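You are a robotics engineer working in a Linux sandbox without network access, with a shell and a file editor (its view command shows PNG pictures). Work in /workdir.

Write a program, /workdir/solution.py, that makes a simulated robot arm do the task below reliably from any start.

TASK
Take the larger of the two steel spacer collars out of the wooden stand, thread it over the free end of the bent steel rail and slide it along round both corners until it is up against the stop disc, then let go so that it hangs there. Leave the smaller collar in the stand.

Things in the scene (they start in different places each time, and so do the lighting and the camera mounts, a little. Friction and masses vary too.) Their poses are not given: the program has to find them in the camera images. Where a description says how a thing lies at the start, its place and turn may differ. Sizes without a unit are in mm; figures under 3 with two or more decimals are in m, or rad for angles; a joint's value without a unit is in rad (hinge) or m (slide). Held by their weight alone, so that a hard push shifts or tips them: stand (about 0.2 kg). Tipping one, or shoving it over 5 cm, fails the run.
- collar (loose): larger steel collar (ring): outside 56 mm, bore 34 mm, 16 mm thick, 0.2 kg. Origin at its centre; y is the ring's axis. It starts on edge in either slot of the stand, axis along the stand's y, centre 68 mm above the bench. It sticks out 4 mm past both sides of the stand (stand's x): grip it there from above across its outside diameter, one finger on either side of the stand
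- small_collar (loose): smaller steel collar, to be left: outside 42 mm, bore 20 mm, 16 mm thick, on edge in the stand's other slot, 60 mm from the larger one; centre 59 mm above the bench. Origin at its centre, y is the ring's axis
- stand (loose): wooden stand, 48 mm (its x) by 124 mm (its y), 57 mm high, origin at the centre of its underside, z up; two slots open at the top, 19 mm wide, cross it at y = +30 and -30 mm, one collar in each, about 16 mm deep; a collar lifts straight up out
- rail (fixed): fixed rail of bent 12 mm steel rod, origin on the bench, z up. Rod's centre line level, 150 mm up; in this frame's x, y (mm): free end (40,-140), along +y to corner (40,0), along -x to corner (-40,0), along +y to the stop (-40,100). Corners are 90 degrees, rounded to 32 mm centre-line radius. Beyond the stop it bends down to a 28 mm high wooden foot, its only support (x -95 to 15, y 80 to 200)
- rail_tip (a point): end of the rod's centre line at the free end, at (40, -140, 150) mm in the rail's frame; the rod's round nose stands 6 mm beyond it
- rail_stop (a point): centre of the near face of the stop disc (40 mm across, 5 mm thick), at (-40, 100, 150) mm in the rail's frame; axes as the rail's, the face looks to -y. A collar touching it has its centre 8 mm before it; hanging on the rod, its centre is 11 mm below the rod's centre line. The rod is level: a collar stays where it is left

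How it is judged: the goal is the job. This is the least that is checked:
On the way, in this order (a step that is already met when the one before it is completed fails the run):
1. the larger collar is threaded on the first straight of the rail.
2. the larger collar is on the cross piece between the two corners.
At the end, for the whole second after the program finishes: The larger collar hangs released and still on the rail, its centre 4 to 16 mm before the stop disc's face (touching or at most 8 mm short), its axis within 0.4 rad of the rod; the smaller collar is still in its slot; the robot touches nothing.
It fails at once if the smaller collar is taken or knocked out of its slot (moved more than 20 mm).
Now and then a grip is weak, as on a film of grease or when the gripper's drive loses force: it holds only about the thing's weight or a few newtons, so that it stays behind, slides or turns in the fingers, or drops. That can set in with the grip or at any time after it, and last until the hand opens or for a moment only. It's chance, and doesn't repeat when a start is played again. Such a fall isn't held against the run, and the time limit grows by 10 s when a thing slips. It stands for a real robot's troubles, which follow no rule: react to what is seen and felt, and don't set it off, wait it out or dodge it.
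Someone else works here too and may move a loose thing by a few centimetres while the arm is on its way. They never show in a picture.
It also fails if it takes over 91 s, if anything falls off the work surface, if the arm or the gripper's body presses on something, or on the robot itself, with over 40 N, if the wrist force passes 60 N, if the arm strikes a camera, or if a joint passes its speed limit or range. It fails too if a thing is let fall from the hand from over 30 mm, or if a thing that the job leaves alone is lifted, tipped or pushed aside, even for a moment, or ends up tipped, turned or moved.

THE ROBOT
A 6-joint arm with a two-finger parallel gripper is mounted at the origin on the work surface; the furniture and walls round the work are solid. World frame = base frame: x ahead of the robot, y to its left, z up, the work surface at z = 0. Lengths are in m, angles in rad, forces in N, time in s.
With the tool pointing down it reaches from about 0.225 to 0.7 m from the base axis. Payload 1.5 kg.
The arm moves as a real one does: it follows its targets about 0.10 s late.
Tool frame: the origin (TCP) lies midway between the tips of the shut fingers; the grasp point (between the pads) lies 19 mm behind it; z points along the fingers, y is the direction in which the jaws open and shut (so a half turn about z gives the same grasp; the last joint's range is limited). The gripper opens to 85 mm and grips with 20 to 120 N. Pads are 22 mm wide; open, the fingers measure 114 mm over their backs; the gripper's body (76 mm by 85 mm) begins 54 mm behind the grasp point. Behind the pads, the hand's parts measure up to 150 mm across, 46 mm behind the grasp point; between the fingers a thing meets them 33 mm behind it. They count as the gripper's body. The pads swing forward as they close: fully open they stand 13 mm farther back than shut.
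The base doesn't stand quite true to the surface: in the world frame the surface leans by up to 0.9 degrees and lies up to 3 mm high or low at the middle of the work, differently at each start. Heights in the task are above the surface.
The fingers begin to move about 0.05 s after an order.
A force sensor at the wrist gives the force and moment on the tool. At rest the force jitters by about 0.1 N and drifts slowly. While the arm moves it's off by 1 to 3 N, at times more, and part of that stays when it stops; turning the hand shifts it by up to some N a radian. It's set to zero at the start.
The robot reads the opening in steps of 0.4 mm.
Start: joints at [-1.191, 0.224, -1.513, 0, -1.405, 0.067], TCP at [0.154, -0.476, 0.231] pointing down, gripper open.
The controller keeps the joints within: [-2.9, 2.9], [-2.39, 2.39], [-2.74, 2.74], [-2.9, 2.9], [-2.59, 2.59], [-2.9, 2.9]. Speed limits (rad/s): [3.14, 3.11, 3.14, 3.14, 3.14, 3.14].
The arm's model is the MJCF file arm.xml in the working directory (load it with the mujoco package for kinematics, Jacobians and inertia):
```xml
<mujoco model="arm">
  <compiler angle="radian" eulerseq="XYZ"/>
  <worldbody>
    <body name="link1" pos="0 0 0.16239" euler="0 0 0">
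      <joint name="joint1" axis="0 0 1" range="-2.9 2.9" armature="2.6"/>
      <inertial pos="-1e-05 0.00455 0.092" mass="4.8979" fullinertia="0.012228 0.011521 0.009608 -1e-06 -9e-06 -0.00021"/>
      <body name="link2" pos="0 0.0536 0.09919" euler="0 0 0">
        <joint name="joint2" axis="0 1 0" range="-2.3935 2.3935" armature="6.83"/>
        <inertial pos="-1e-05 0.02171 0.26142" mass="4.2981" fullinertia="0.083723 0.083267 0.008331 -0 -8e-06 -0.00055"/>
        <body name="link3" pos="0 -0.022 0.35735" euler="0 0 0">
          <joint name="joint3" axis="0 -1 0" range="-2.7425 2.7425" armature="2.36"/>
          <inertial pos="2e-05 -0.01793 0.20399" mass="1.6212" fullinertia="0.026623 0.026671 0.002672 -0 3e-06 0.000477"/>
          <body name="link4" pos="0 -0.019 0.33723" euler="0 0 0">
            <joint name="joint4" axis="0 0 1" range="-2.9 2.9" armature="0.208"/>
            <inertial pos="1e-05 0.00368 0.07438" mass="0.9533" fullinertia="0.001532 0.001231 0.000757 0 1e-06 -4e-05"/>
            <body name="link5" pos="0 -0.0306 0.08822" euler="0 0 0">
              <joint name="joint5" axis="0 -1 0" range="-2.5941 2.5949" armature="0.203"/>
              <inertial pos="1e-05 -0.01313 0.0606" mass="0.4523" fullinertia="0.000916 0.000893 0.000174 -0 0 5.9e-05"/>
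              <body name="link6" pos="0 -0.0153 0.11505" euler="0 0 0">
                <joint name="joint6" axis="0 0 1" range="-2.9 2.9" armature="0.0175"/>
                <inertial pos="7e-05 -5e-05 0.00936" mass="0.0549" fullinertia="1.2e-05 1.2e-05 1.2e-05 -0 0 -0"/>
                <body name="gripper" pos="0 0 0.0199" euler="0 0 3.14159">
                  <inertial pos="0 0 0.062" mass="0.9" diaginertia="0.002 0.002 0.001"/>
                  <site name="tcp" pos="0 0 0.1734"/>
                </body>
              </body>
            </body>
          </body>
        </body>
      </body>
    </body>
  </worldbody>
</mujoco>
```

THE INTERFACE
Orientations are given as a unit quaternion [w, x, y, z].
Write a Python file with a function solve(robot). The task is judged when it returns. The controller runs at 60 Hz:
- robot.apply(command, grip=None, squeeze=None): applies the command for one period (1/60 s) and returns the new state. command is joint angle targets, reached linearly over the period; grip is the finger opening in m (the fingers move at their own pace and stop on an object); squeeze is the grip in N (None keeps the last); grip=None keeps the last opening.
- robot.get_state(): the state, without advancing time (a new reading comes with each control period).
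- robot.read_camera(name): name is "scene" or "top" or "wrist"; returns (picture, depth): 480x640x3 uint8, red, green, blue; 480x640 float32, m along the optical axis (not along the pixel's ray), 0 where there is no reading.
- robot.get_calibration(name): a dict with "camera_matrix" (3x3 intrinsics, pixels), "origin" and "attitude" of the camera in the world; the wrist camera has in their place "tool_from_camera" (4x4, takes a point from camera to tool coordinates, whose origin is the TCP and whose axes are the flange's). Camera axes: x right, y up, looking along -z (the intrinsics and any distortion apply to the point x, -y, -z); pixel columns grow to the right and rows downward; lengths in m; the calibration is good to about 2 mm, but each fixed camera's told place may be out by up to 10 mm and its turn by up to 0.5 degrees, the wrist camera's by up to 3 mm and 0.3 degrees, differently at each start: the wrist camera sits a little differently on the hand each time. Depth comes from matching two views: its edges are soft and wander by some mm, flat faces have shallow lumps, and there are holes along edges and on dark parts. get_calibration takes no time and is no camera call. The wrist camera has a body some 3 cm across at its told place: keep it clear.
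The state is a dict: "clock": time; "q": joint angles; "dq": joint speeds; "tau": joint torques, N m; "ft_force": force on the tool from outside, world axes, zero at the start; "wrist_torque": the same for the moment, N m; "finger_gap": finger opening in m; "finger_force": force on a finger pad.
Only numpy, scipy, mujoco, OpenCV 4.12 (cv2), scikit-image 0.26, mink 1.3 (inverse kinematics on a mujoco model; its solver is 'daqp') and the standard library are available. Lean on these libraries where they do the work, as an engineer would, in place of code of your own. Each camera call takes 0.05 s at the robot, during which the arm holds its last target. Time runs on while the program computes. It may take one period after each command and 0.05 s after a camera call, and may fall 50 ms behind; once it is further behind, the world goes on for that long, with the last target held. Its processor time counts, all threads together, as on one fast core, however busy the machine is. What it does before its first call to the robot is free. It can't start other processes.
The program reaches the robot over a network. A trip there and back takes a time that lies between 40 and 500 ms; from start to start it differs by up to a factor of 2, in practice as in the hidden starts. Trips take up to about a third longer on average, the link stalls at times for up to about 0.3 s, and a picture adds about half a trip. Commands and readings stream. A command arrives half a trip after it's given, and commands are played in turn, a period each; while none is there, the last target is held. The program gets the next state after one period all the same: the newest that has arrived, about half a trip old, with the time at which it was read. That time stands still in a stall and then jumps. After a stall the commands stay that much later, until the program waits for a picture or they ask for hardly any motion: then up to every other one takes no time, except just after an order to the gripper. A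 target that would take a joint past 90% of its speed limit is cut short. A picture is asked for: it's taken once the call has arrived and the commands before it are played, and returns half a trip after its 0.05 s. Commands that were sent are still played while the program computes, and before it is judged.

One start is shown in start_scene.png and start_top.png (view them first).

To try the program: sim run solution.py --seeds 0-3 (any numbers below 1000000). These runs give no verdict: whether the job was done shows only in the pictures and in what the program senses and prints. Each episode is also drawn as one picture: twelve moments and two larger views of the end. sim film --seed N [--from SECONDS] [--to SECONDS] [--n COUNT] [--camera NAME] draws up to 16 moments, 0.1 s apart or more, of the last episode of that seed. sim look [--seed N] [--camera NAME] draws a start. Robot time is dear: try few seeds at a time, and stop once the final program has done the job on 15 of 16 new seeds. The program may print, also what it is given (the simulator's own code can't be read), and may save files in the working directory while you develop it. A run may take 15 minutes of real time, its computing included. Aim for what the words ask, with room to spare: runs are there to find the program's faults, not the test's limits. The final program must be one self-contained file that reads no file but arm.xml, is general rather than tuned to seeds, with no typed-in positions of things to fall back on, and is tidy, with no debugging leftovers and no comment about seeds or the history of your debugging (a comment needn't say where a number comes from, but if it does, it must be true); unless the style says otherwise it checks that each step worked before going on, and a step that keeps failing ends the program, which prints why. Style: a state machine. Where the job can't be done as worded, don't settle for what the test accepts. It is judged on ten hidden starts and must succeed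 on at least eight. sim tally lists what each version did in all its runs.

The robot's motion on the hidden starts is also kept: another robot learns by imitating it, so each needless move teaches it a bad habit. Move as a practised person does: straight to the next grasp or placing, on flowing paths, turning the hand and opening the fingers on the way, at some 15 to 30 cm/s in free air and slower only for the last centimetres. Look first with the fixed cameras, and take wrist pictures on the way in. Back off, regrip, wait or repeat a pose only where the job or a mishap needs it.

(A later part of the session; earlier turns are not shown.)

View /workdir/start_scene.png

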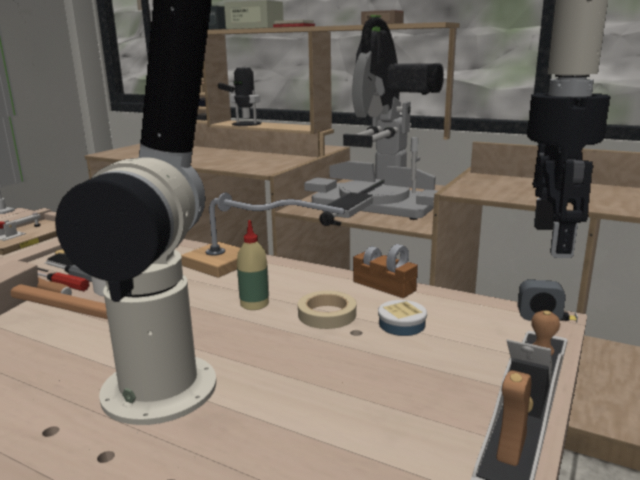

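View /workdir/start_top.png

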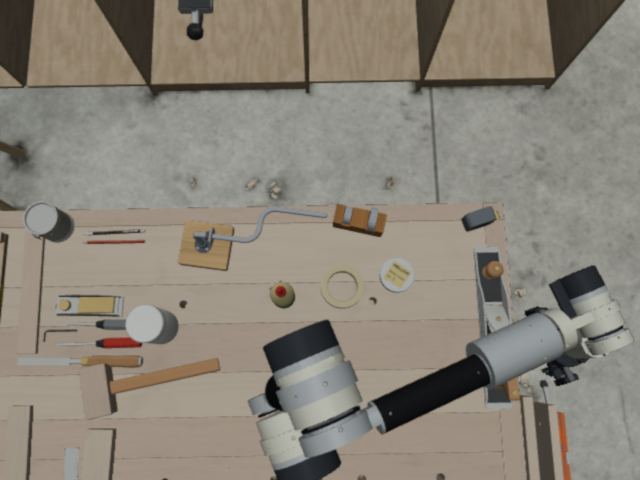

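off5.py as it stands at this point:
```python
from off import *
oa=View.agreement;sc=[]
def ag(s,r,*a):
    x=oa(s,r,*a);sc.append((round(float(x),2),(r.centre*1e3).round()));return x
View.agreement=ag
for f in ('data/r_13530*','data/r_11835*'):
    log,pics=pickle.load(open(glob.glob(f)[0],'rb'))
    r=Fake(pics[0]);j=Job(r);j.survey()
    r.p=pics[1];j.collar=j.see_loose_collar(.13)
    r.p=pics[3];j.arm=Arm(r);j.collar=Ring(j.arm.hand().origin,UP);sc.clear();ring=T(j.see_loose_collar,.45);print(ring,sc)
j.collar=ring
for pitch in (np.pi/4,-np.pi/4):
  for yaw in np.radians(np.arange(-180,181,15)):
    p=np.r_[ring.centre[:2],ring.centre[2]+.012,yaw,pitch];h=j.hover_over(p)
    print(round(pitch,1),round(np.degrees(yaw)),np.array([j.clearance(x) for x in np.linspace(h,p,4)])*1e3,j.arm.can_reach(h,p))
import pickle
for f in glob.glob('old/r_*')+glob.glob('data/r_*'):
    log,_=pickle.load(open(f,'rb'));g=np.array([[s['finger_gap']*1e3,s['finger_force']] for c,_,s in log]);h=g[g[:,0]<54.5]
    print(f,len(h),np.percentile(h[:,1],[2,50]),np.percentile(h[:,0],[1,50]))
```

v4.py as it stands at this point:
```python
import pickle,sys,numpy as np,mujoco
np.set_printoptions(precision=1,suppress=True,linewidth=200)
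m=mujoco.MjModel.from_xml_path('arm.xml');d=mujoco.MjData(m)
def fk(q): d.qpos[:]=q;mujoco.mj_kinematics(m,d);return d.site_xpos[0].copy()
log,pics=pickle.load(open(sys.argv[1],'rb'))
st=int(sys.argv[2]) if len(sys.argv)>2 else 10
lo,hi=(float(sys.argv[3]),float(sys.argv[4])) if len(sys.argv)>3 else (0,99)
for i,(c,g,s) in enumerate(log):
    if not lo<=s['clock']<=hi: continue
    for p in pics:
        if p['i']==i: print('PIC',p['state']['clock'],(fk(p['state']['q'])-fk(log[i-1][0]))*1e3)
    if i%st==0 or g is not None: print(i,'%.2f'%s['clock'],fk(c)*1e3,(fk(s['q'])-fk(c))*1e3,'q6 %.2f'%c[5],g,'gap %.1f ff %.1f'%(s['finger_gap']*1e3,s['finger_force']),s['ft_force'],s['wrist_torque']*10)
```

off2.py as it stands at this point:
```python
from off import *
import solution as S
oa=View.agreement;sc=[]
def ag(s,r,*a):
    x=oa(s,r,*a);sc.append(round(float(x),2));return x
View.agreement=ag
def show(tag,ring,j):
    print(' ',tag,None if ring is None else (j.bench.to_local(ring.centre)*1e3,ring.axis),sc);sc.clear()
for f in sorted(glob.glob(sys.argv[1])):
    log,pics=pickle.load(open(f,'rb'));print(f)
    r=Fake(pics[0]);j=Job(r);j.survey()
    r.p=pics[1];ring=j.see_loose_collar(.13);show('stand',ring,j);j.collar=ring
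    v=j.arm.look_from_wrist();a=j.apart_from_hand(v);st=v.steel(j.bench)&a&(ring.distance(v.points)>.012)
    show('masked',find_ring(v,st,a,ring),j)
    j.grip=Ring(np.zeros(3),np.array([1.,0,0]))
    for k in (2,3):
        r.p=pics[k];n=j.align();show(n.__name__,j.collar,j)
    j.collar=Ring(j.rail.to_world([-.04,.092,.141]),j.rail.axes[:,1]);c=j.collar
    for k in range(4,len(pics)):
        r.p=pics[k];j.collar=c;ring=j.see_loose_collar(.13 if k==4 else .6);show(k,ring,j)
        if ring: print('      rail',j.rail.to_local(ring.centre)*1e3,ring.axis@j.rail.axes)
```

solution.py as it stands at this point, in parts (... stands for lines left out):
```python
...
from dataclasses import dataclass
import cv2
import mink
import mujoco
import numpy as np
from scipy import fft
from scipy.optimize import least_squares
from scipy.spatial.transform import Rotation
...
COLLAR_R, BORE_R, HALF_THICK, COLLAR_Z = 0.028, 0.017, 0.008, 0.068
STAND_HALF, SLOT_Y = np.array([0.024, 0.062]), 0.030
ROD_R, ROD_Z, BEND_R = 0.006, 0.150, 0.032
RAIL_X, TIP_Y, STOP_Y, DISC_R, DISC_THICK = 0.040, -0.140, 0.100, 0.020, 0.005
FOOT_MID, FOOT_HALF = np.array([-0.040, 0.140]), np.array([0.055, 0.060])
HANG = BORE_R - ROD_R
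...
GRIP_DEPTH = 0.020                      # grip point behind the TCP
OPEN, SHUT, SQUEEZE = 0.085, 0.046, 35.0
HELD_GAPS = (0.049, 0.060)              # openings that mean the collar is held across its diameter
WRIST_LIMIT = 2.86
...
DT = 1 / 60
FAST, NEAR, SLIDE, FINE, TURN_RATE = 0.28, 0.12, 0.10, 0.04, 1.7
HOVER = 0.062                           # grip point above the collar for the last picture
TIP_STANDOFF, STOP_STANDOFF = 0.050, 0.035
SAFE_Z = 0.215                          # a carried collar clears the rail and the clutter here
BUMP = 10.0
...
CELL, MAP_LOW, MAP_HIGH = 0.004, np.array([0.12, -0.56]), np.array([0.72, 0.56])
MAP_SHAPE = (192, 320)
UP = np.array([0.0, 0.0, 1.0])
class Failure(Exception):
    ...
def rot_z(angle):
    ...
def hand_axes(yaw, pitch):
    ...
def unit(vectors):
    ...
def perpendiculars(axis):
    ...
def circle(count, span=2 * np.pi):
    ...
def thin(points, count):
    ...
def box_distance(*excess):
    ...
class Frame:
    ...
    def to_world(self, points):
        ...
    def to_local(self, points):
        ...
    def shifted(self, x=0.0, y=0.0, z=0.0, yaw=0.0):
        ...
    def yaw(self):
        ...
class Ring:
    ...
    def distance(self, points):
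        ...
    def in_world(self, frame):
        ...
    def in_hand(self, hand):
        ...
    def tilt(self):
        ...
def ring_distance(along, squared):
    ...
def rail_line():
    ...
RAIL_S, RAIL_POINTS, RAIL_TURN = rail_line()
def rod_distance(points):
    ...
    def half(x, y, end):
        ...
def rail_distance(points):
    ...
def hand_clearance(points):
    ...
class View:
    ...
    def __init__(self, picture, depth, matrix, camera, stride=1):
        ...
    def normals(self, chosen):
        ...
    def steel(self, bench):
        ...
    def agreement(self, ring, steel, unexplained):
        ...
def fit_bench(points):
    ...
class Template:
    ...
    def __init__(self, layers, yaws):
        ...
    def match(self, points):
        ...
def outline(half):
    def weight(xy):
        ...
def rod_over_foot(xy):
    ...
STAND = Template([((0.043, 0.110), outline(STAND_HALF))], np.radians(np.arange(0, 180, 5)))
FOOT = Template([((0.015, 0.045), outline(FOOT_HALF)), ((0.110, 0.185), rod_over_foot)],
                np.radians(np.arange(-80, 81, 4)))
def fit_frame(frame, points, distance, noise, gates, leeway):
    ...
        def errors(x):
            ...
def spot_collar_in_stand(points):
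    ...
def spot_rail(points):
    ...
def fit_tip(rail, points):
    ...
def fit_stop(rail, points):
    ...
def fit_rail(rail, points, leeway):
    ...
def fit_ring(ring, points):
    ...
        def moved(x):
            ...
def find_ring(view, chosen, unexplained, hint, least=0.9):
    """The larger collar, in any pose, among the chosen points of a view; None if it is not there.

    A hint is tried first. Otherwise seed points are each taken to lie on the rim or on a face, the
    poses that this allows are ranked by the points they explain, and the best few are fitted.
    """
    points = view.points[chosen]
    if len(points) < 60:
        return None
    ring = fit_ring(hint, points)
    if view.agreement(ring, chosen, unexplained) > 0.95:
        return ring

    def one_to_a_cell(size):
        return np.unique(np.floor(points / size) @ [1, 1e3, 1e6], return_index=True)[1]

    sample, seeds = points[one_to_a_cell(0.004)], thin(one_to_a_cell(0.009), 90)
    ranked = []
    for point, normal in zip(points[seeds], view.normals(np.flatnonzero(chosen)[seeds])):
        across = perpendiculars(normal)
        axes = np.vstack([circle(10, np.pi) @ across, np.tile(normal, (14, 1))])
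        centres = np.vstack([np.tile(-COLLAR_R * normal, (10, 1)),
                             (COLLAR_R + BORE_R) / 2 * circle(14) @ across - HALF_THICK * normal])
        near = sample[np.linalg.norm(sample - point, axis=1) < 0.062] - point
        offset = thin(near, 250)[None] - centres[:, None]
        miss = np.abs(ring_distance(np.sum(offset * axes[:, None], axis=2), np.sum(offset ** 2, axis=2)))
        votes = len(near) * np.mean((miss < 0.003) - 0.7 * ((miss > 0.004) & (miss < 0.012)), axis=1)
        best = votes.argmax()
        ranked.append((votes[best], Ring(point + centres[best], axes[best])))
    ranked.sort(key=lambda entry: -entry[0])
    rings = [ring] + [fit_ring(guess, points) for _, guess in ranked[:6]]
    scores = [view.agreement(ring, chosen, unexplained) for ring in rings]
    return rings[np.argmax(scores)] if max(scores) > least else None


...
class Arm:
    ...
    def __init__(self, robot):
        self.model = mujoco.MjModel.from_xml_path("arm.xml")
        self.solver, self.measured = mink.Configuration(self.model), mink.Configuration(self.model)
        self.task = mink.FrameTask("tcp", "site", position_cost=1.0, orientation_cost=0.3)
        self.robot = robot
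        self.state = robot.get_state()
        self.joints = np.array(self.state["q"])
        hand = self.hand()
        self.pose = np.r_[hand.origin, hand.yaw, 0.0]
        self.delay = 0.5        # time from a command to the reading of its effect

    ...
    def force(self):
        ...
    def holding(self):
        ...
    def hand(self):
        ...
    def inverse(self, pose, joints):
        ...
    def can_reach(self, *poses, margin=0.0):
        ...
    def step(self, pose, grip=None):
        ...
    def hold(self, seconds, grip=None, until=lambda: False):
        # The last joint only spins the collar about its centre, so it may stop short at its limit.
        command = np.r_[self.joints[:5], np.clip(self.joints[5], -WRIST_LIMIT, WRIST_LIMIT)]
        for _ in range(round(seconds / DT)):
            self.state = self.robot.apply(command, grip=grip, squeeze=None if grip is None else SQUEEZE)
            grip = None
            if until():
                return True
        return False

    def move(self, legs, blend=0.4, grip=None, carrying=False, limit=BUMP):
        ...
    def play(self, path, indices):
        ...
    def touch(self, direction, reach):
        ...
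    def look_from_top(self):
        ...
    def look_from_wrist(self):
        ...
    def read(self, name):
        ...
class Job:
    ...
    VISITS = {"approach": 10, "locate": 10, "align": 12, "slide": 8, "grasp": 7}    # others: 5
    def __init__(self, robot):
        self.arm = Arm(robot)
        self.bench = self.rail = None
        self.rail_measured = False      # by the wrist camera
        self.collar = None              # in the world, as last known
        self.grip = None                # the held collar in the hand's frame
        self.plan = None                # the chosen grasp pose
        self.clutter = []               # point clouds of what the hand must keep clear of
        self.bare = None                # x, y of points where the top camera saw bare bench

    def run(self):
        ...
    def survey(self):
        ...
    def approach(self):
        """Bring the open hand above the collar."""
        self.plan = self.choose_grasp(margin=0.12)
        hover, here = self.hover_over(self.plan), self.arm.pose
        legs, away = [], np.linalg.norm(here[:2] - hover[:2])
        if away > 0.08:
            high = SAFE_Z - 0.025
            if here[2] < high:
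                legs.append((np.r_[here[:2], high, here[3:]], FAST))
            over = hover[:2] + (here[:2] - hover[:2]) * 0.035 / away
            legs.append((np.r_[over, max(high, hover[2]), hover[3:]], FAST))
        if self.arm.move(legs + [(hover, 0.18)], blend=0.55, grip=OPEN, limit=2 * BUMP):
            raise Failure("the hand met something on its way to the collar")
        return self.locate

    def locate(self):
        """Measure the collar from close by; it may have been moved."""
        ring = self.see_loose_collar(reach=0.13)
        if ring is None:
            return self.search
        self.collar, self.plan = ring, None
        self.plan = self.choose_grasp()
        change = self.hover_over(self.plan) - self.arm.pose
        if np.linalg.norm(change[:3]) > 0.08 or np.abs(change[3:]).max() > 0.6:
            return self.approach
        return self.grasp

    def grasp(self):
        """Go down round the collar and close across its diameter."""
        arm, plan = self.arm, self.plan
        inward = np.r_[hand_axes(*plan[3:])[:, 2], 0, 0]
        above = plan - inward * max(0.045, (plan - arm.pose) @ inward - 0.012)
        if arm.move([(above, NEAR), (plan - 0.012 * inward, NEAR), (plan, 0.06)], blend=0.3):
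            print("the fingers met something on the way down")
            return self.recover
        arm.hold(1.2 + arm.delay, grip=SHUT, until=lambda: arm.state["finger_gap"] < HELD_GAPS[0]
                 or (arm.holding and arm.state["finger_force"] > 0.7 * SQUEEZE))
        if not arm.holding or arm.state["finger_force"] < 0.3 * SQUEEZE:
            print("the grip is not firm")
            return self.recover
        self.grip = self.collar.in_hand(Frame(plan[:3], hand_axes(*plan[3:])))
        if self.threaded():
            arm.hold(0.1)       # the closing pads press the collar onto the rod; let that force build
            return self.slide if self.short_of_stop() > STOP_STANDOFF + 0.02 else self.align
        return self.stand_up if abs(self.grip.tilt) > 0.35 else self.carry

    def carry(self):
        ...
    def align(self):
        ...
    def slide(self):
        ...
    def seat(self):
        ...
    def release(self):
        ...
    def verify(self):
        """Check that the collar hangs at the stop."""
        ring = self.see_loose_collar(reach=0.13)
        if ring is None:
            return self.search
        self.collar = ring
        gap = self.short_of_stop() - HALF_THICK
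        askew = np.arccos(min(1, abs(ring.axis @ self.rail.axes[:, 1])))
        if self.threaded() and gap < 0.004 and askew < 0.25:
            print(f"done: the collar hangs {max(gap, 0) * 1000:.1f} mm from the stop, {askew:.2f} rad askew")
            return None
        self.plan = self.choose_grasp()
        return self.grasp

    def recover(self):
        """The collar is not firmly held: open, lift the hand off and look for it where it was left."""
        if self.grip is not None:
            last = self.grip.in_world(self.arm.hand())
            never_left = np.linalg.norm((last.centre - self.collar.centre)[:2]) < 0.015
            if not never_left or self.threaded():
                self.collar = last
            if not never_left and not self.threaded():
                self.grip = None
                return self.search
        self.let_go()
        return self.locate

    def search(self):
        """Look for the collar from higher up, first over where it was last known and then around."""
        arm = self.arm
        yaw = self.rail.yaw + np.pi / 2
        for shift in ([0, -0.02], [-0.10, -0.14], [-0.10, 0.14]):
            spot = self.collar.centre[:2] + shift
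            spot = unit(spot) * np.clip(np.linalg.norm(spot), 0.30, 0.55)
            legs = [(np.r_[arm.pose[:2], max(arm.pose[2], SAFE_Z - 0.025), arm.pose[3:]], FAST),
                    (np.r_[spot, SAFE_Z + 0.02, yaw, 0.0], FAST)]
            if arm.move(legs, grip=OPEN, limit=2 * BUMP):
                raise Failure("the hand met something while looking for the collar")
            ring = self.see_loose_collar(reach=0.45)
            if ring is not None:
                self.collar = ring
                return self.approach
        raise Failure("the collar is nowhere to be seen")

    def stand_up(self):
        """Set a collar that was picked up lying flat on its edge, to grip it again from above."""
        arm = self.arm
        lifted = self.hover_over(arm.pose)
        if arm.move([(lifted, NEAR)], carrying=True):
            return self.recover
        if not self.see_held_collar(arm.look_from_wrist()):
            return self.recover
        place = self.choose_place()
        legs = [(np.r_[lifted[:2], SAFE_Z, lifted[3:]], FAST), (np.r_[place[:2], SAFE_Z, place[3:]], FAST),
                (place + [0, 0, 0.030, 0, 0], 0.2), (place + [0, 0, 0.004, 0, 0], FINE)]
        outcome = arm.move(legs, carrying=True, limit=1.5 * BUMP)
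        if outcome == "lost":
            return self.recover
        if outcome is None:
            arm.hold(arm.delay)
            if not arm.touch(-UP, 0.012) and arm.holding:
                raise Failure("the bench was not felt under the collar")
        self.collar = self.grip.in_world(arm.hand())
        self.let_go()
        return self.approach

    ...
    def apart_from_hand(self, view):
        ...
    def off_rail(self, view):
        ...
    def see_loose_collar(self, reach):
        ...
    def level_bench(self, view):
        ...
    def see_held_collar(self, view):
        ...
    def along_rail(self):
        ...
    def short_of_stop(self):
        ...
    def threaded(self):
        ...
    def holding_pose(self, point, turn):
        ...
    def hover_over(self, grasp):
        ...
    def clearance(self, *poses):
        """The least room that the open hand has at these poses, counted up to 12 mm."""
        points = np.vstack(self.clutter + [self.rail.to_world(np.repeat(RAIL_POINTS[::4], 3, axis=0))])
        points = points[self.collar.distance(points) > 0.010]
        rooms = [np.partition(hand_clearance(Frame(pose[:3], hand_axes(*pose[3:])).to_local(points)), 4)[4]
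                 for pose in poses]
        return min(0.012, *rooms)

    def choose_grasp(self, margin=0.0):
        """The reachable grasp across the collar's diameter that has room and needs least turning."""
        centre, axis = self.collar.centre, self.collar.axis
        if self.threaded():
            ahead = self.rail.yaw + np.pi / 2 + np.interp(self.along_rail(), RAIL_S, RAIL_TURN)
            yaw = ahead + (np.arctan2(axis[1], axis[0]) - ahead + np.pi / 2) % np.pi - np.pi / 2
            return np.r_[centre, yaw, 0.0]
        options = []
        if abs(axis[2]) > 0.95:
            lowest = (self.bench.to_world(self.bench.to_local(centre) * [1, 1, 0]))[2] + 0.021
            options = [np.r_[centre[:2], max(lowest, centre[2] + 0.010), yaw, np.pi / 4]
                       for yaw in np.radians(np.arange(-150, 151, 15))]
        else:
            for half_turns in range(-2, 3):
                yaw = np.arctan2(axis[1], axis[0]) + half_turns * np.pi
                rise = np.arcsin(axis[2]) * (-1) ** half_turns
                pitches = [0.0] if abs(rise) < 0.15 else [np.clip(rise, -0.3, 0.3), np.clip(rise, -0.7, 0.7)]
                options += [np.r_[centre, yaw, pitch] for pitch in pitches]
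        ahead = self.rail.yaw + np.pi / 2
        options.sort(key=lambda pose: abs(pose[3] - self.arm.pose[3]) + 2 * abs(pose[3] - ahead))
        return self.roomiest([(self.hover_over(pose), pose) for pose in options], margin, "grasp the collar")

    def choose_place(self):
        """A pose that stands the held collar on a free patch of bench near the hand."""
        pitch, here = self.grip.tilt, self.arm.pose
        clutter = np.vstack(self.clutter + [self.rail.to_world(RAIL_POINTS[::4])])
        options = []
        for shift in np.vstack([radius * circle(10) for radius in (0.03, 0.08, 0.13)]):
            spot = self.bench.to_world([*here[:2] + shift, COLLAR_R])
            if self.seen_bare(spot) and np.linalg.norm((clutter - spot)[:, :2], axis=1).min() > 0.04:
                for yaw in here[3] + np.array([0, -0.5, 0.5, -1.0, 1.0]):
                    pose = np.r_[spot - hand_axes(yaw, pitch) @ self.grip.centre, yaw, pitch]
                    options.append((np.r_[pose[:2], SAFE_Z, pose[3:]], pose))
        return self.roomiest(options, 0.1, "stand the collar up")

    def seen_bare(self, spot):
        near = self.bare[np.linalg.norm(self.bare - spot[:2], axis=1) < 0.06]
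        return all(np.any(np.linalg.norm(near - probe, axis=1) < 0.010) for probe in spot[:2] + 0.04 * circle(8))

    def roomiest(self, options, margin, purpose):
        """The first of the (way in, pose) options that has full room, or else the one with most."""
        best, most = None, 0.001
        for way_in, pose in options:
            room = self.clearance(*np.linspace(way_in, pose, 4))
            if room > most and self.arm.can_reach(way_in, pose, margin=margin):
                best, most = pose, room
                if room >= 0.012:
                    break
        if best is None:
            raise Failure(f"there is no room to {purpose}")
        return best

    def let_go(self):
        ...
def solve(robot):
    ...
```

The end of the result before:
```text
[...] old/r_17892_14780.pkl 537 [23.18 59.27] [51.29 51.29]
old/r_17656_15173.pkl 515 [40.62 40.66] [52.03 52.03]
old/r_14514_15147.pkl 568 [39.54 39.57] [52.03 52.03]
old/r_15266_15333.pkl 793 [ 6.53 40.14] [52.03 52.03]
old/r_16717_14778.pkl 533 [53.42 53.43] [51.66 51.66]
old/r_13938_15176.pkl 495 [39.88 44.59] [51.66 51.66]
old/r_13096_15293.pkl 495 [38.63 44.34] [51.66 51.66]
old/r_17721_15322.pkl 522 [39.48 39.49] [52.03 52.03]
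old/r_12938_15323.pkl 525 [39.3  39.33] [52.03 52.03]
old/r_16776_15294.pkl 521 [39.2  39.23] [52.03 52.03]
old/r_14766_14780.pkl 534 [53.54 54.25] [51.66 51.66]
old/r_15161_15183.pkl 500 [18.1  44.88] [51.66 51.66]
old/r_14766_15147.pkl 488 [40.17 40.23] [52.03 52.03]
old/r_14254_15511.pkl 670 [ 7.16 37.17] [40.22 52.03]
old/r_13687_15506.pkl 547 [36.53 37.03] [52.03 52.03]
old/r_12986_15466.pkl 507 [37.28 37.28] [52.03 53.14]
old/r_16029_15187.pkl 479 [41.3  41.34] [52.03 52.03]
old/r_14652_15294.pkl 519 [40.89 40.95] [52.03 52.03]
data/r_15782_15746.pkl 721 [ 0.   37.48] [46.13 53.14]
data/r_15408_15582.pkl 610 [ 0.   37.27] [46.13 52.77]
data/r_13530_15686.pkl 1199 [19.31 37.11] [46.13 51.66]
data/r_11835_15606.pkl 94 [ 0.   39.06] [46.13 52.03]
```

```bash
cd /workdir; python - <<'E'
s=open('solution.py').read()
def R(a,b):
    global s
    assert s.count(a)==1,a
    s=s.replace(a,b)
def B(a,b,new):
    global s
    i=s.index(a);j=s.index(b,i);s=s[:i]+new+s[j:]
B("        across = perpendiculars(normal)\n","        near = sample[","""        across = perpendiculars(normal)
        face = UP if normal[2] > 0.85 else normal
        axes = np.vstack([circle(10, np.pi) @ across, np.tile(face, (16, 1))])
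        centres = np.vstack([np.tile(-COLLAR_R * normal, (10, 1)),
                             (COLLAR_R + BORE_R) / 2 * circle(16) @ perpendiculars(face) - HALF_THICK * face])
""")
R("thin(one_to_a_cell(0.009), 90)","thin(one_to_a_cell(0.009), 120)")
B("    ranked.sort(","    scores = [view","""    guesses = []
    for _, guess in sorted(ranked, key=lambda entry: -entry[0]):
        if len(guesses) < 8 and sum(np.linalg.norm(guess.centre - g.centre) < 0.03 for g in guesses) < 3:
            guesses.append(guess)
    rings = [ring] + [fit_ring(guess, points) for guess in guesses]
""")
R("""            options = [np.r_[centre[:2], max(lowest, centre[2] + 0.010), yaw, np.pi / 4]
                       for yaw in np.radians(np.arange(-150, 151, 15))]
""","""            options = [np.r_[centre[:2], max(lowest, centre[2] + 0.010), yaw, pitch]
                       for yaw in np.radians(np.arange(-150, 151, 15)) for pitch in (np.pi / 4, -np.pi / 4)]
""")
R("""        ahead = self.rail.yaw + np.pi / 2
        options.sort(key=lambda pose: abs(pose[3] - self.arm.pose[3]) + 2 * abs(pose[3] - ahead))
        return self.roomiest([(self.hover_over(pose), pose) for pose in options], margin, "grasp the collar")
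""","""        ahead = self.rail.yaw + np.pi / 2

        def effort(pose):
            turning = np.abs(pose[3:] - self.arm.pose[3:]).sum()
            camera_low = pose[4] < -0.5
            return turning if hovering else turning + 2 * abs(pose[3] - ahead) + 10 * camera_low

        ways = [(self.hover_over(pose), pose) for pose in sorted(options, key=effort)]
        return self.roomiest(ways, 0.0 if hovering else 0.1, 0.004 if hovering else 0.012, "grasp the collar")
""")
R("def choose_grasp(self, margin=0.0):","def choose_grasp(self, hovering):")
R('''has room and needs least turning."""''','''has room and needs least turning.

        From afar the later turn to the rail counts too, and there is more to spare for what a close
        look may change. A collar that lies flat is taken with the hand at 45 degrees.
        """''')
R("self.plan = self.choose_grasp(margin=0.12)\n        hover, here = self.hover_over(self.plan), self.arm.pose","hover, here = self.hover_over(self.choose_grasp(hovering=False)), self.arm.pose")
R("""        self.collar, self.plan = ring, None
        self.plan = self.choose_grasp()
""","""        self.collar = ring
        self.plan = self.choose_grasp(hovering=True)
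""")
R("self.plan = self.choose_grasp()","self.plan = self.choose_grasp(hovering=True)")
R("self.roomiest(options, 0.1, ","self.roomiest(options, 0.1, 0.012, ")
R("def roomiest(self, options, margin, purpose):","def roomiest(self, options, margin, enough, purpose):")
R("that has full room, or","that has enough room, or")
R("if room >= 0.012:","if room >= enough:")
R("has at these poses, counted up to 12 mm.","has at these poses; a few stray points don't count.")
R("return min(0.012, *rooms)","return min(rooms)")
B("    def recover(self):","    def search(self)",'''    def recover(self):
        """The collar is not firmly held: open the hand and look for the collar where it was left."""
        arm = self.arm
        if self.grip is not None:
            self.collar = self.grip.in_world(arm.last_held)
            if np.linalg.norm((self.collar.centre - self.plan[:3])[:2]) < 0.020 and not self.threaded():
                self.collar.centre[2] = self.plan[2]
            elif not self.threaded():
                self.grip = None
                return self.search
        self.let_go()
        return self.locate if np.linalg.norm(self.collar.centre[:2] - arm.pose[:2]) < 0.05 else self.approach

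''')
R("""            grip = None
            if until():""","""            grip = None
            if self.holding:
                self.last_held = self.hand()
            if until():""")
R("""        self.delay = 0.5 ""","""        self.last_held = hand   # where the hand was when the fingers last held the collar
        self.delay = 0.5 """)
R("arm.touch(-UP, 0.012)","arm.touch(-UP, 0.016)")
R("(place + [0, 0, 0.004, 0, 0], FINE)","(place + [0, 0, 0.002, 0, 0], FINE)")
open('solution.py','w').write(s)
E
OMP_NUM_THREADS=1 python off5.py | head -5 | cut -c1-300; python v4.py old/r_15161* 6 5 8; OMP_NUM_THREADS=1 python off2.py 'old/r_1[2-7]*_15[123]*' | grep -E "masked|stand" | cut -c1-170
```

```text
import 1.8965919017791748
   [see_loose_collar 179 ms]
None [(0.0, array([449., -39., 234.])), (0.0, array([449., -39., 234.])), (0.43, array([ 440., -105.,   21.])), (0.44, array([ 432., -107.,   21.])), (0.43, array([ 441., -106.,   21.])), (0.0, array([446.,  63., 151.])), (0.0, array([ 447., -131.,   21.])), (0.0, array([ 426., -126.,   21.])), (0.0
   [see_loose_collar 197 ms]
Ring(centre=array([ 0.44, -0.04,  0.01]), axis=array([-0.02, -0.02,  1.  ])) [(0.0, array([447., -59., 234.])), (0.0, array([447., -59., 234.])), (0.99, array([443., -42.,  11.])), (0.99, array([443., -42.,  11.])), (0.99, array([443., -42.,  11.])), (0.39, array([381., -28.,  24.])), (0.68, array([
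234 5.02 [ 423.9 -186.6   46.2] [-0.2  0.3  0.9] q6 -2.00 None gap 84.9 ff 0.0 [-1.2 -0.4  0.3] [-0.1  0.3  0. ]
240 5.11 [ 423.9 -186.6   46.2] [-0.1  0.1 -0.2] q6 -2.00 None gap 83.8 ff 0.0 [-1.1 -0.5 -0.2] [-0.1  0.4  0.1]
246 5.21 [ 423.9 -186.6   46.2] [-0.   0.1 -0.2] q6 -2.00 None gap 70.5 ff 0.0 [-1.3 -0.4  0.1] [-0.3  0.4  0.2]
252 5.32 [ 423.9 -186.6   46.2] [-0.   0.  -0.2] q6 -2.00 None gap 55.0 ff 0.0 [-1.4 -0.6  0.2] [0.1 0.4 0.2]
258 5.41 [ 423.9 -186.6   46.3] [ 0.  -0.  -0.3] q6 -2.00 None gap 52.0 ff 41.3 [-1.4 -0.7  4.5] [-0.5 -0.3  0.1]
264 5.48 [ 423.9 -186.6   49.3] [ 0.  -0.  -3.3] q6 -2.00 None gap 52.0 ff 41.3 [-1.5 -0.7  4.5] [-0.5 -0.3  0. ]
270 5.60 [ 423.9 -186.6   59.2] [  0.   -0.  -13.1] q6 -2.00 None gap 52.0 ff 39.6 [-1.1 -0.4  3.5] [-0.2 -0.9  0.3]
276 5.68 [ 423.9 -186.6   74.2] [ -0.   -0.  -28.2] q6 -2.00 None gap 52.4 ff 18.7 [-1.5 -0.5  1.4] [0.2 0.3 0.1]
282 5.82 [ 424.1 -185.8   89.9] [ -0.2  -0.8 -43.9] q6 -2.00 None gap 52.4 ff 18.1 [-1.5 -0.5  1.3] [0.2 0.2 0.3]
288 5.92 [ 425.9 -178.4  103.4] [ -2.4  -8.  -56.7] q6 -1.96 None gap 52.4 ff 17.6 [-0.8 -0.7 -2.4] [-0.3 -0.8  0.2]
294 6.01 [ 430.5 -159.6  112.8] [-10.8 -25.5 -59.7] q6 -1.85 None gap 51.7 ff 44.8 [-1.3 -1.  -3.2] [-1.2  0.1  0.2]
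300 6.11 [ 436.7 -134.1  120. ] [-16.4 -51.2 -51.1] q6 -1.71 None gap 51.7 ff 44.8 [-1.1 -1.2 -2.7] [-0.1 -0.2  0.2]
306 6.21 [ 442.4 -110.6  126.2] [-21.1 -75.1 -40.6] q6 -1.58 None gap 51.7 ff 44.9 [-1.4 -0.5 -1.8] [-0.5  0.1  0.2]
312 6.28 [445.7 -96.8 129.8] [-23.6 -85.9 -33.6] q6 -1.51 None gap 51.7 ff 44.9 [-2.5 -2.4 -0.8] [-1.4  0.7  0.2]
318 6.38 [446.5 -93.4 130.7] [-21.1 -76.6 -24.5] q6 -1.49 None gap 51.7 ff 44.9 [-1.5 -1.7 -2. ] [-1.1  0.5  0.1]
324 6.44 [446.5 -93.3 130.8] [-17.2 -62.  -18.8] q6 -1.49 None gap 51.7 ff 44.9 [-0.4  0.  -1.6] [-0.7  0.3  0.2]
PIC 7.0917 [-0.8 -1.  -0.9]
330 7.12 [446.6 -93.3 130.8] [-0.7 -0.8 -0.7] q6 -1.49 None gap 51.7 ff 44.9 [-1.3 -0.4 -2. ] [0.  0.2 0.1]
336 7.21 [446.9 -91.4 131.1] [-0.7 -2.4 -0.7] q6 -1.48 None gap 51.7 ff 44.9 [-1.4 -0.4 -2.1] [0.3 0.2 0.2]
342 7.31 [448.2 -84.2 132.3] [-1.8 -9.4 -1.7] q6 -1.47 None gap 51.7 ff 44.9 [-1.2 -0.1 -1.9] [0.1 0.2 0.3]
348 7.40 [449.8 -75.3 133.6] [ -3.4 -18.1  -3. ] q6 -1.46 None gap 51.7 ff 44.9 [-1.2 -0.1 -2.1] [ 0.2  0.5 -0. ]
354 7.50 [451.2 -68.5 134.1] [ -4.7 -24.8  -3.4] q6 -1.45 None gap 51.7 ff 44.9 [-1.4 -0.3 -2.1] [0.1 0.1 0. ]
360 7.61 [452.4 -62.6 134.2] [ -5.7 -29.8  -3.3] q6 -1.44 None gap 51.7 ff 44.9 [-1.4 -0.4 -2. ] [-0.1  0.4  0.3]
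366 7.72 [453.6 -56.7 134.2] [ -5.7 -30.1  -2. ] q6 -1.42 None gap 51.7 ff 44.9 [-0.8 -0.7 -3.1] [-0.2  0.2  0.1]
372 7.82 [454.8 -50.8 134.3] [ -5.5 -28.5  -0.9] q6 -1.41 None gap 51.7 ff 44.9 [-0.5  0.1 -2.7] [0.  0.4 0.3]
378 7.92 [456.2 -43.7 134.4] [ -5.3 -27.5  -0.1] q6 -1.39 None gap 51.7 ff 44.9 [-1.2 -0.1 -1.8] [0.  0.2 0.2]
  stand (array([ 455.32, -263.9 ,   66.34]), array([-0.2 , -0.98,  0.  ])) [1.0]
  masked None [0.0, 0.0, 0.46, 0.46, 0.42, 0.0, 0.7, 0.0, 0.7, 0.7]
  stand (array([ 448.01, -273.25,   67.34]), array([ 0.65,  0.76, -0.  ])) [0.5, 0.5, 1.0, 1.0, 1.0, 0.51, 0.5, 0.5, 0.73, 0.73]
  masked None [0.0, 0.0, 0.73, 0.73, 0.72, 0.42, 0.44, 0.0, 0.43, 0.42]
  stand (array([ 420.98, -332.47,   66.61]), array([0.1 , 0.99, 0.02])) [1.0]
  masked None [0.0, 0.0, 0.4, 0.36, 0.4, 0.49, 0.0, 0.0, 0.44, 0.0]
  stand (array([ 387.12, -342.82,   66.55]), array([-0.21, -0.98, -0.01])) [0.62, 0.62, 1.0, 0.99, 0.99, 0.76, 0.83, 0.81, 0.0, 0.0]
  masked None [0.0, 0.0, 0.0, 0.0, 0.0, 0.0, 0.76, 0.83, 0.81, 0.0]
  stand (array([ 437.67, -269.02,   67.19]), array([ 0.26, -0.97,  0.  ])) [0.53, 0.53, 1.0, 1.0, 1.0, 0.77, 0.79, 0.8, 0.0, 0.0]
  masked None [0.0, 0.0, 0.47, 0.46, 0.42, 0.0, 0.0, 0.0, 0.0, 0.44]
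  stand (array([ 387.66, -295.37,   67.36]), array([-0.31, -0.95, -0.01])) [0.5, 0.5, 0.99, 0.99, 0.99, 0.78, 0.71, 0.79, 0.0, 0.0]
  masked None [0.0, 0.0, 0.44, 0.0, 0.42, 0.0, 0.0, 0.0, 0.0, 0.0]
  stand (array([ 424.52, -185.82,   66.99]), array([-0.09,  1.  ,  0.02])) [0.99]
  masked None [0.0, 0.0, 0.0, 0.0, 0.0, 0.72, 0.71, 0.71, 0.0, 0.0]
  stand (array([ 372.14, -312.04,   66.48]), array([-0.29,  0.96,  0.01])) [1.0]
  masked None [0.0, 0.0, 0.45, 0.48, 0.45, 0.48, 0.47, 0.45, 0.6, 0.38]
  stand (array([ 445.69, -293.69,   65.88]), array([-0.23,  0.97,  0.02])) [1.0]
  masked None [0.0, 0.0, 0.0, 0.0, 0.0, 0.0, 0.41, 0.0, 0.48, 0.0]
  stand (array([ 365.23, -249.65,   66.28]), array([-0.53,  0.85,  0.02])) [1.0]
  masked None [0.0, 0.0, 0.42, 0.41, 0.46, 0.47, 0.44, 0.37, 0.0, 0.45]
  stand (array([ 437.24, -187.11,   67.46]), array([-0.3 , -0.95,  0.01])) [1.0]
  masked None [0.0, 0.0, 0.7, 0.69, 0.7, 0.45, 0.44, 0.45, 0.0, 0.44]
  stand (array([ 411.63, -220.44,   66.81]), array([ 0.67,  0.74, -0.01])) [0.0, 0.0, 1.0, 1.0, 1.0, 0.73, 0.71, 0.72, 0.41, 0.41]
  masked None [0.0, 0.0, 0.73, 0.71, 0.72, 0.41, 0.41, 0.0, 0.39, 0.0]
```

```bash
cd /workdir; python v4.py old/r_13096* 4 4.5 5.6;echo; python v4.py old/r_13938* 4 5.0 6.0; echo; python v4.py old/r_17721* 4 4.8 5.8
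python - <<'E'
s=open('solution.py').read()
def B(a,b,new):
    global s
    i=s.index(a);j=s.index(b,i);s=s[:i]+new+s[j:]
B("        arm.hold(1.2 + arm.delay",'            print("the grip is not firm")','''        arm.hold(1.0 + arm.delay, grip=SHUT, until=lambda: arm.state["finger_gap"] < HELD_GAPS[1])
        if not arm.hold(0.6, until=lambda: arm.holding and arm.state["finger_force"] > 0.6 * SQUEEZE):
''')
open('solution.py','w').write(s)
E
mv data/r_* old/; cat solution.py rec.py > t2.py; sim run t2.py --seeds 20,100-106 | grep -vE "drawn|s  (survey|release)" | tr -s ' ' | tr '\n' ' ' | sed 's/seed /\nseed /g'
```

```text
224 4.53 [ 447.9 -272.9   43.8] [-0.1  0.2 -0.4] q6 -1.35 None gap 72.7 ff 0.0 [0.6 0.8 0.4] [ 0.  -0.  -0.1]
228 4.59 [ 447.9 -272.9   43.8] [-0.1  0.2 -0.4] q6 -1.35 None gap 64.6 ff 0.0 [0.7 0.5 0.3] [ 0.1 -0.1  0.1]
232 4.67 [ 447.9 -272.9   43.8] [-0.   0.2 -0.4] q6 -1.35 None gap 52.4 ff 14.6 [ 2.2 -0.4  5.7] [-1.1 -2.4  0. ]
236 4.73 [ 447.9 -272.9   43.9] [-0.1  0.2 -0.5] q6 -1.35 None gap 52.0 ff 39.4 [-0.1  1.2  2.8] [1.3 1.2 0.1]
240 4.81 [ 447.9 -272.9   44.8] [-0.1  0.2 -1.4] q6 -1.35 None gap 52.0 ff 39.4 [-0.2  1.5  3. ] [1.4 1.4 0.1]
244 4.86 [ 447.9 -272.9   48.1] [-0.1  0.2 -4.7] q6 -1.35 None gap 52.0 ff 39.4 [-0.3  1.5  3. ] [1.2 1.3 0. ]
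248 4.94 [ 447.9 -272.9   54.7] [ -0.1   0.2 -11.3] q6 -1.35 None gap 52.0 ff 39.4 [-0.2  1.5  2.9] [ 1.4  1.3 -0. ]
252 4.99 [ 447.9 -272.9   64. ] [ -0.1   0.2 -20.6] q6 -1.35 None gap 52.0 ff 39.4 [-0.3  1.6  2.9] [ 1.2  1.4 -0. ]
256 5.08 [ 447.9 -272.9   74.5] [ -0.1   0.2 -31.1] q6 -1.35 None gap 52.0 ff 39.4 [-0.2  1.4  2.8] [1.4 1.1 0. ]
260 5.13 [ 447.8 -272.4   85. ] [  0.   -0.2 -41.6] q6 -1.35 None gap 52.0 ff 39.4 [-0.3  1.6  2.9] [1.2 1.2 0.1]
264 5.21 [ 447.  -269.7   94.5] [  0.8  -2.9 -51. ] q6 -1.35 None gap 52.0 ff 39.4 [-0.3  1.6  2.5] [1.4 1.2 0.1]
268 5.27 [ 445.  -262.2  101.9] [  2.4 -10.2 -57.4] q6 -1.36 None gap 52.0 ff 38.6 [ 2.3 -0.3 -1.8] [-0.7 -1.1 -0.2]
272 5.33 [ 441.5 -249.3  107. ] [  3.7 -21.9 -58.9] q6 -1.37 None gap 52.0 ff 28.8 [-0.4  1.2 -2.9] [0.2 0.2 0. ]
276 5.38 [ 437.  -232.8  110.5] [  7.2 -38.  -55. ] q6 -1.39 None gap 52.4 ff 10.8 [-0.2  1.4 -1.6] [ 0.2  0.5 -0.1]
280 5.46 [ 432.2 -215.   113.4] [ 13.2 -56.3 -44.8] q6 -1.40 None gap 51.7 ff 44.3 [ 0.9  0.5 -2.2] [-0.1 -0.3 -0. ]
284 5.53 [ 427.4 -197.2  116.4] [ 18.8 -74.5 -34.9] q6 -1.42 None gap 51.7 ff 44.3 [1.2 1.4 0. ] [-0.6 -0.3 -0. ]
288 5.60 [ 422.5 -179.4  119.4] [ 23.1 -90.3 -27.9] q6 -1.43 None gap 51.7 ff 44.3 [-1.1 -0.1 -2.2] [-0.2  1.   0. ]

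240 5.00 [ 420.9 -333.3   40.4] [ 0.   0.1 -0.2] q6 -2.08 None gap 72.7 ff 0.0 [ 0.1 -1.4  0.2] [-1.  -0.1  0.4]
244 5.08 [ 420.9 -333.3   40.4] [ 0.   0.1 -0.2] q6 -2.08 None gap 62.4 ff 0.0 [ 0.1 -1.3  0. ] [-0.9 -0.3  0.6]
248 5.14 [ 420.9 -333.3   40.4] [ 0.   0.1 -0.2] q6 -2.08 None gap 52.4 ff 9.5 [ 0.9 -0.9  5.5] [-1.1 -3.   0.6]
252 5.22 [ 420.9 -333.3   40.5] [ 0.   0.1 -0.2] q6 -2.08 None gap 52.0 ff 40.5 [-1.2 -1.8  3.9] [-1.5  2.   0.4]
256 5.28 [ 420.9 -333.3   41.4] [ 0.   0.1 -1.1] q6 -2.08 None gap 52.0 ff 40.5 [-1.2 -1.8  3.6] [-1.8  2.1  0.4]
260 5.33 [ 420.9 -333.3   44.7] [ 0.   0.1 -4.5] q6 -2.08 None gap 52.0 ff 40.5 [-1.4 -1.9  3.5] [-1.5  2.1  0.5]
264 5.42 [ 420.9 -333.3   51.3] [  0.    0.1 -11. ] q6 -2.08 None gap 52.0 ff 40.5 [-1.1 -1.7  3.9] [-1.7  2.   0.4]
268 5.48 [ 420.9 -333.3   60.6] [  0.    0.1 -20.3] q6 -2.08 None gap 52.0 ff 40.5 [-1.3 -2.   3.6] [-1.5  2.   0.4]
272 5.55 [ 420.9 -333.3   71.1] [  0.    0.  -30.8] q6 -2.08 None gap 52.0 ff 40.5 [-1.1 -1.8  3.5] [-1.8  2.1  0.5]
276 5.62 [ 420.9 -332.9   81.6] [ -0.1  -0.4 -41.3] q6 -2.08 None gap 52.0 ff 40.5 [-1.3 -1.9  3.4] [-1.7  2.2  0.3]
280 5.68 [ 421.5 -330.1   91. ] [ -1.5  -2.5 -49.4] q6 -2.07 None gap 52.0 ff 40.0 [ 0.8 -2.4 -2.1] [-1.3 -0.7  0.5]
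284 5.75 [ 422.9 -322.4   98.3] [ -5.3  -8.5 -51.5] q6 -2.05 None gap 52.0 ff 40.0 [-0.2 -0.8 -2.9] [-2.1  0.4  0.7]
288 5.82 [ 425.2 -309.3  103.2] [ -7.8 -21.5 -46.2] q6 -2.02 None gap 52.0 ff 40.0 [ 0.  -1.6  0.3] [-0.5 -0.2  0.6]
292 5.88 [ 428.3 -292.4  106.5] [ -9.5 -39.3 -37.2] q6 -1.99 None gap 52.0 ff 40.0 [ 0.1 -2.2 -0.4] [-0.9 -0.5  0.6]
296 5.94 [ 431.6 -274.3  109.2] [-12.2 -57.4 -30.1] q6 -1.94 None gap 52.0 ff 40.0 [-0.9 -1.9 -1.4] [-1.3 -0.2  0.6]

224 4.81 [ 411.6 -220.9   47.3] [-0.   0.1 -0.2] q6 -1.25 None gap 77.1 ff 0.0 [ 1.1 -0.8  0.1] [-0.1  0.1  0.3]
228 4.88 [ 411.6 -220.9   47.3] [-0.   0.  -0.2] q6 -1.25 None gap 68.3 ff 0.0 [ 0.8 -0.4 -0. ] [0.1 0.  0.5]
232 4.94 [ 411.6 -220.9   47.3] [-0.   0.  -0.2] q6 -1.25 None gap 58.7 ff 0.0 [ 1.1 -0.7 -0.2] [ 0.1 -0.   0.2]
236 5.01 [ 411.6 -220.9   47.3] [ 0.   0.1 -0.2] q6 -1.25 None gap 52.0 ff 40.0 [0.5 0.5 2.8] [1.7 0.6 0.5]
240 5.05 [ 411.6 -220.9   47.6] [ 0.   0.  -0.5] q6 -1.25 None gap 52.0 ff 39.8 [ 0.6 -0.4  1.8] [0.6 0.3 0.4]
244 5.11 [ 411.6 -220.9   49.5] [ 0.   0.  -2.4] q6 -1.25 None gap 52.0 ff 39.8 [ 0.5 -0.   1.5] [0.8 0.5 0.4]
248 5.21 [ 411.6 -220.9   54.5] [ 0.   0.  -7.3] q6 -1.25 None gap 52.0 ff 39.8 [0.5 0.  1.9] [0.8 0.7 0.4]
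252 5.27 [ 411.6 -220.9   62.5] [  0.    0.  -15.4] q6 -1.25 None gap 52.0 ff 39.8 [ 0.6 -0.   1.3] [0.7 0.5 0.2]
256 5.33 [ 411.6 -220.9   72.6] [  0.    0.  -25.5] q6 -1.25 None gap 52.0 ff 39.8 [ 0.4 -0.2  1.5] [0.7 0.6 0.4]
260 5.40 [ 411.6 -220.9   83.2] [ -0.   -0.  -36.1] q6 -1.25 None gap 52.0 ff 39.8 [ 0.5 -0.2  1.8] [0.6 0.8 0.5]
264 5.46 [ 412.1 -219.6   93.3] [ -0.5  -1.2 -46.2] q6 -1.25 None gap 52.0 ff 39.8 [ 0.6 -0.2  1.7] [0.8 0.5 0.3]
268 5.53 [ 414.  -214.9  101.8] [ -2.4  -6.  -54.7] q6 -1.26 None gap 52.0 ff 39.8 [ 0.5 -0.1  1.4] [0.6 0.6 0.3]
272 5.61 [ 417.9 -205.   107.8] [ -6.8 -15.7 -60. ] q6 -1.26 None gap 52.0 ff 39.5 [ 1.4 -0.4 -2. ] [-0.4 -0.5  0.4]
276 5.67 [ 423.6 -190.4  111.6] [-15.3 -29.  -59.9] q6 -1.27 None gap 52.0 ff 39.5 [ 0.2 -0.8 -3.5] [ 1.  -0.4  0.6]
280 5.74 [ 430.2 -173.6  114.3] [-22.8 -45.4 -54. ] q6 -1.28 None gap 52.0 ff 39.5 [ 1.4 -0.8 -3.9] [0.3 0.1 0.4]
284 5.78 [ 437.  -156.4  116.9] [-28.9 -62.9 -49.5] q6 -1.29 None gap 52.0 ff 39.5 [ 2.3  0.1 -2.9] [-0.  -0.1  0.4]

seed 20: ran (17.47 s, 0.2 s of it while the program computed)  peaks (forces smoothed over 0.04 s; joint_speed as a share of its limit): {'wrist_N': 7.47, 'joint_speed': 0.57}  printed:  0.3 s approach  3.3 s locate  3.9 s grasp  5.4 s carry  7.0 s align  7.5 s slide  12.1 s align  12.5 s seat  15.6 s verify  done: the collar hangs 0.0 mm from the stop, 0.02 rad askew  data/r_15782_15888.pkl 
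seed 100: ran (18.42 s, 0.25 s of it while the program computed)  peaks (forces smoothed over 0.04 s; joint_speed as a share of its limit): {'wrist_N': 8.13, 'joint_speed': 0.56}  printed:  0.3 s approach  2.4 s locate  3.1 s grasp  4.9 s carry  7.1 s align  7.7 s slide  12.2 s align  12.8 s seat  16.3 s verify  done: the collar hangs 0.0 mm from the stop, 0.01 rad askew  data/r_14535_15888.pkl 
seed 101: ran (17.76 s, 0.31 s of it while the program computed)  peaks (forces smoothed over 0.04 s; joint_speed as a share of its limit): {'wrist_N': 6.8, 'joint_speed': 0.56}  printed:  0.4 s approach  3.1 s locate  3.7 s grasp  5.2 s carry  6.6 s align  7.1 s slide  11.6 s align  12.3 s seat  15.7 s verify  done: the collar hangs 0.0 mm from the stop, 0.01 rad askew  data/r_12036_15884.pkl 
seed 102: ran (16.57 s, 0.28 s of it while the program computed)  peaks (forces smoothed over 0.04 s; joint_speed as a share of its limit): {'wrist_N': 8.77, 'joint_speed': 0.57}  printed:  0.2 s approach  3.0 s locate  3.4 s grasp  5.1 s carry  6.5 s align  7.0 s slide  11.4 s align  11.7 s seat  14.8 s verify  done: the collar hangs 0.0 mm from the stop, 0.05 rad askew  data/r_17081_15884.pkl 
seed 103: ran (17.28 s, 0.22 s of it while the program computed)  peaks (forces smoothed over 0.04 s; joint_speed as a share of its limit): {'wrist_N': 7.23, 'joint_speed': 0.56}  printed:  0.3 s approach  3.0 s locate  3.7 s grasp  5.4 s carry  6.7 s align  7.4 s slide  11.6 s align  12.1 s seat  15.3 s verify  done: the collar hangs 0.0 mm from the stop, 0.01 rad askew  data/r_13862_15919.pkl 
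seed 104: ran (18.42 s, 0.14 s of it while the program computed)  peaks (forces smoothed over 0.04 s; joint_speed as a share of its limit): {'wrist_N': 6.73, 'joint_speed': 0.56}  printed:  0.3 s approach  3.0 s locate  3.7 s grasp  5.3 s carry  7.1 s align  7.8 s slide  12.2 s align  12.8 s seat  16.2 s verify  done: the collar hangs 0.0 mm from the stop, 0.01 rad askew  data/r_14782_15922.pkl 
seed 105: ran (17.23 s, 0.26 s of it while the program computed)  peaks (forces smoothed over 0.04 s; joint_speed as a share of its limit): {'wrist_N': 7.12, 'joint_speed': 0.57}  printed:  0.3 s approach  3.1 s locate  3.6 s grasp  5.2 s carry  6.5 s align  7.0 s slide  11.1 s align  12.0 s seat  15.4 s verify  done: the collar hangs 1.0 mm from the stop, 0.03 rad askew  data/r_16388_15923.pkl 
seed 106: ran (17.09 s, 0.23 s of it while the program computed)  peaks (forces smoothed over 0.04 s; joint_speed as a share of its limit): {'wrist_N': 8.98, 'joint_speed': 0.57}  printed:  0.3 s approach  3.3 s locate  4.0 s grasp  5.4 s carry  6.6 s align  7.0 s slide  11.5 s align  12.0 s seat  15.1 s verify  done: the collar hangs 0.0 mm from the stop, 0.01 rad askew  data/r_11642_15921.pkl 8 run
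```

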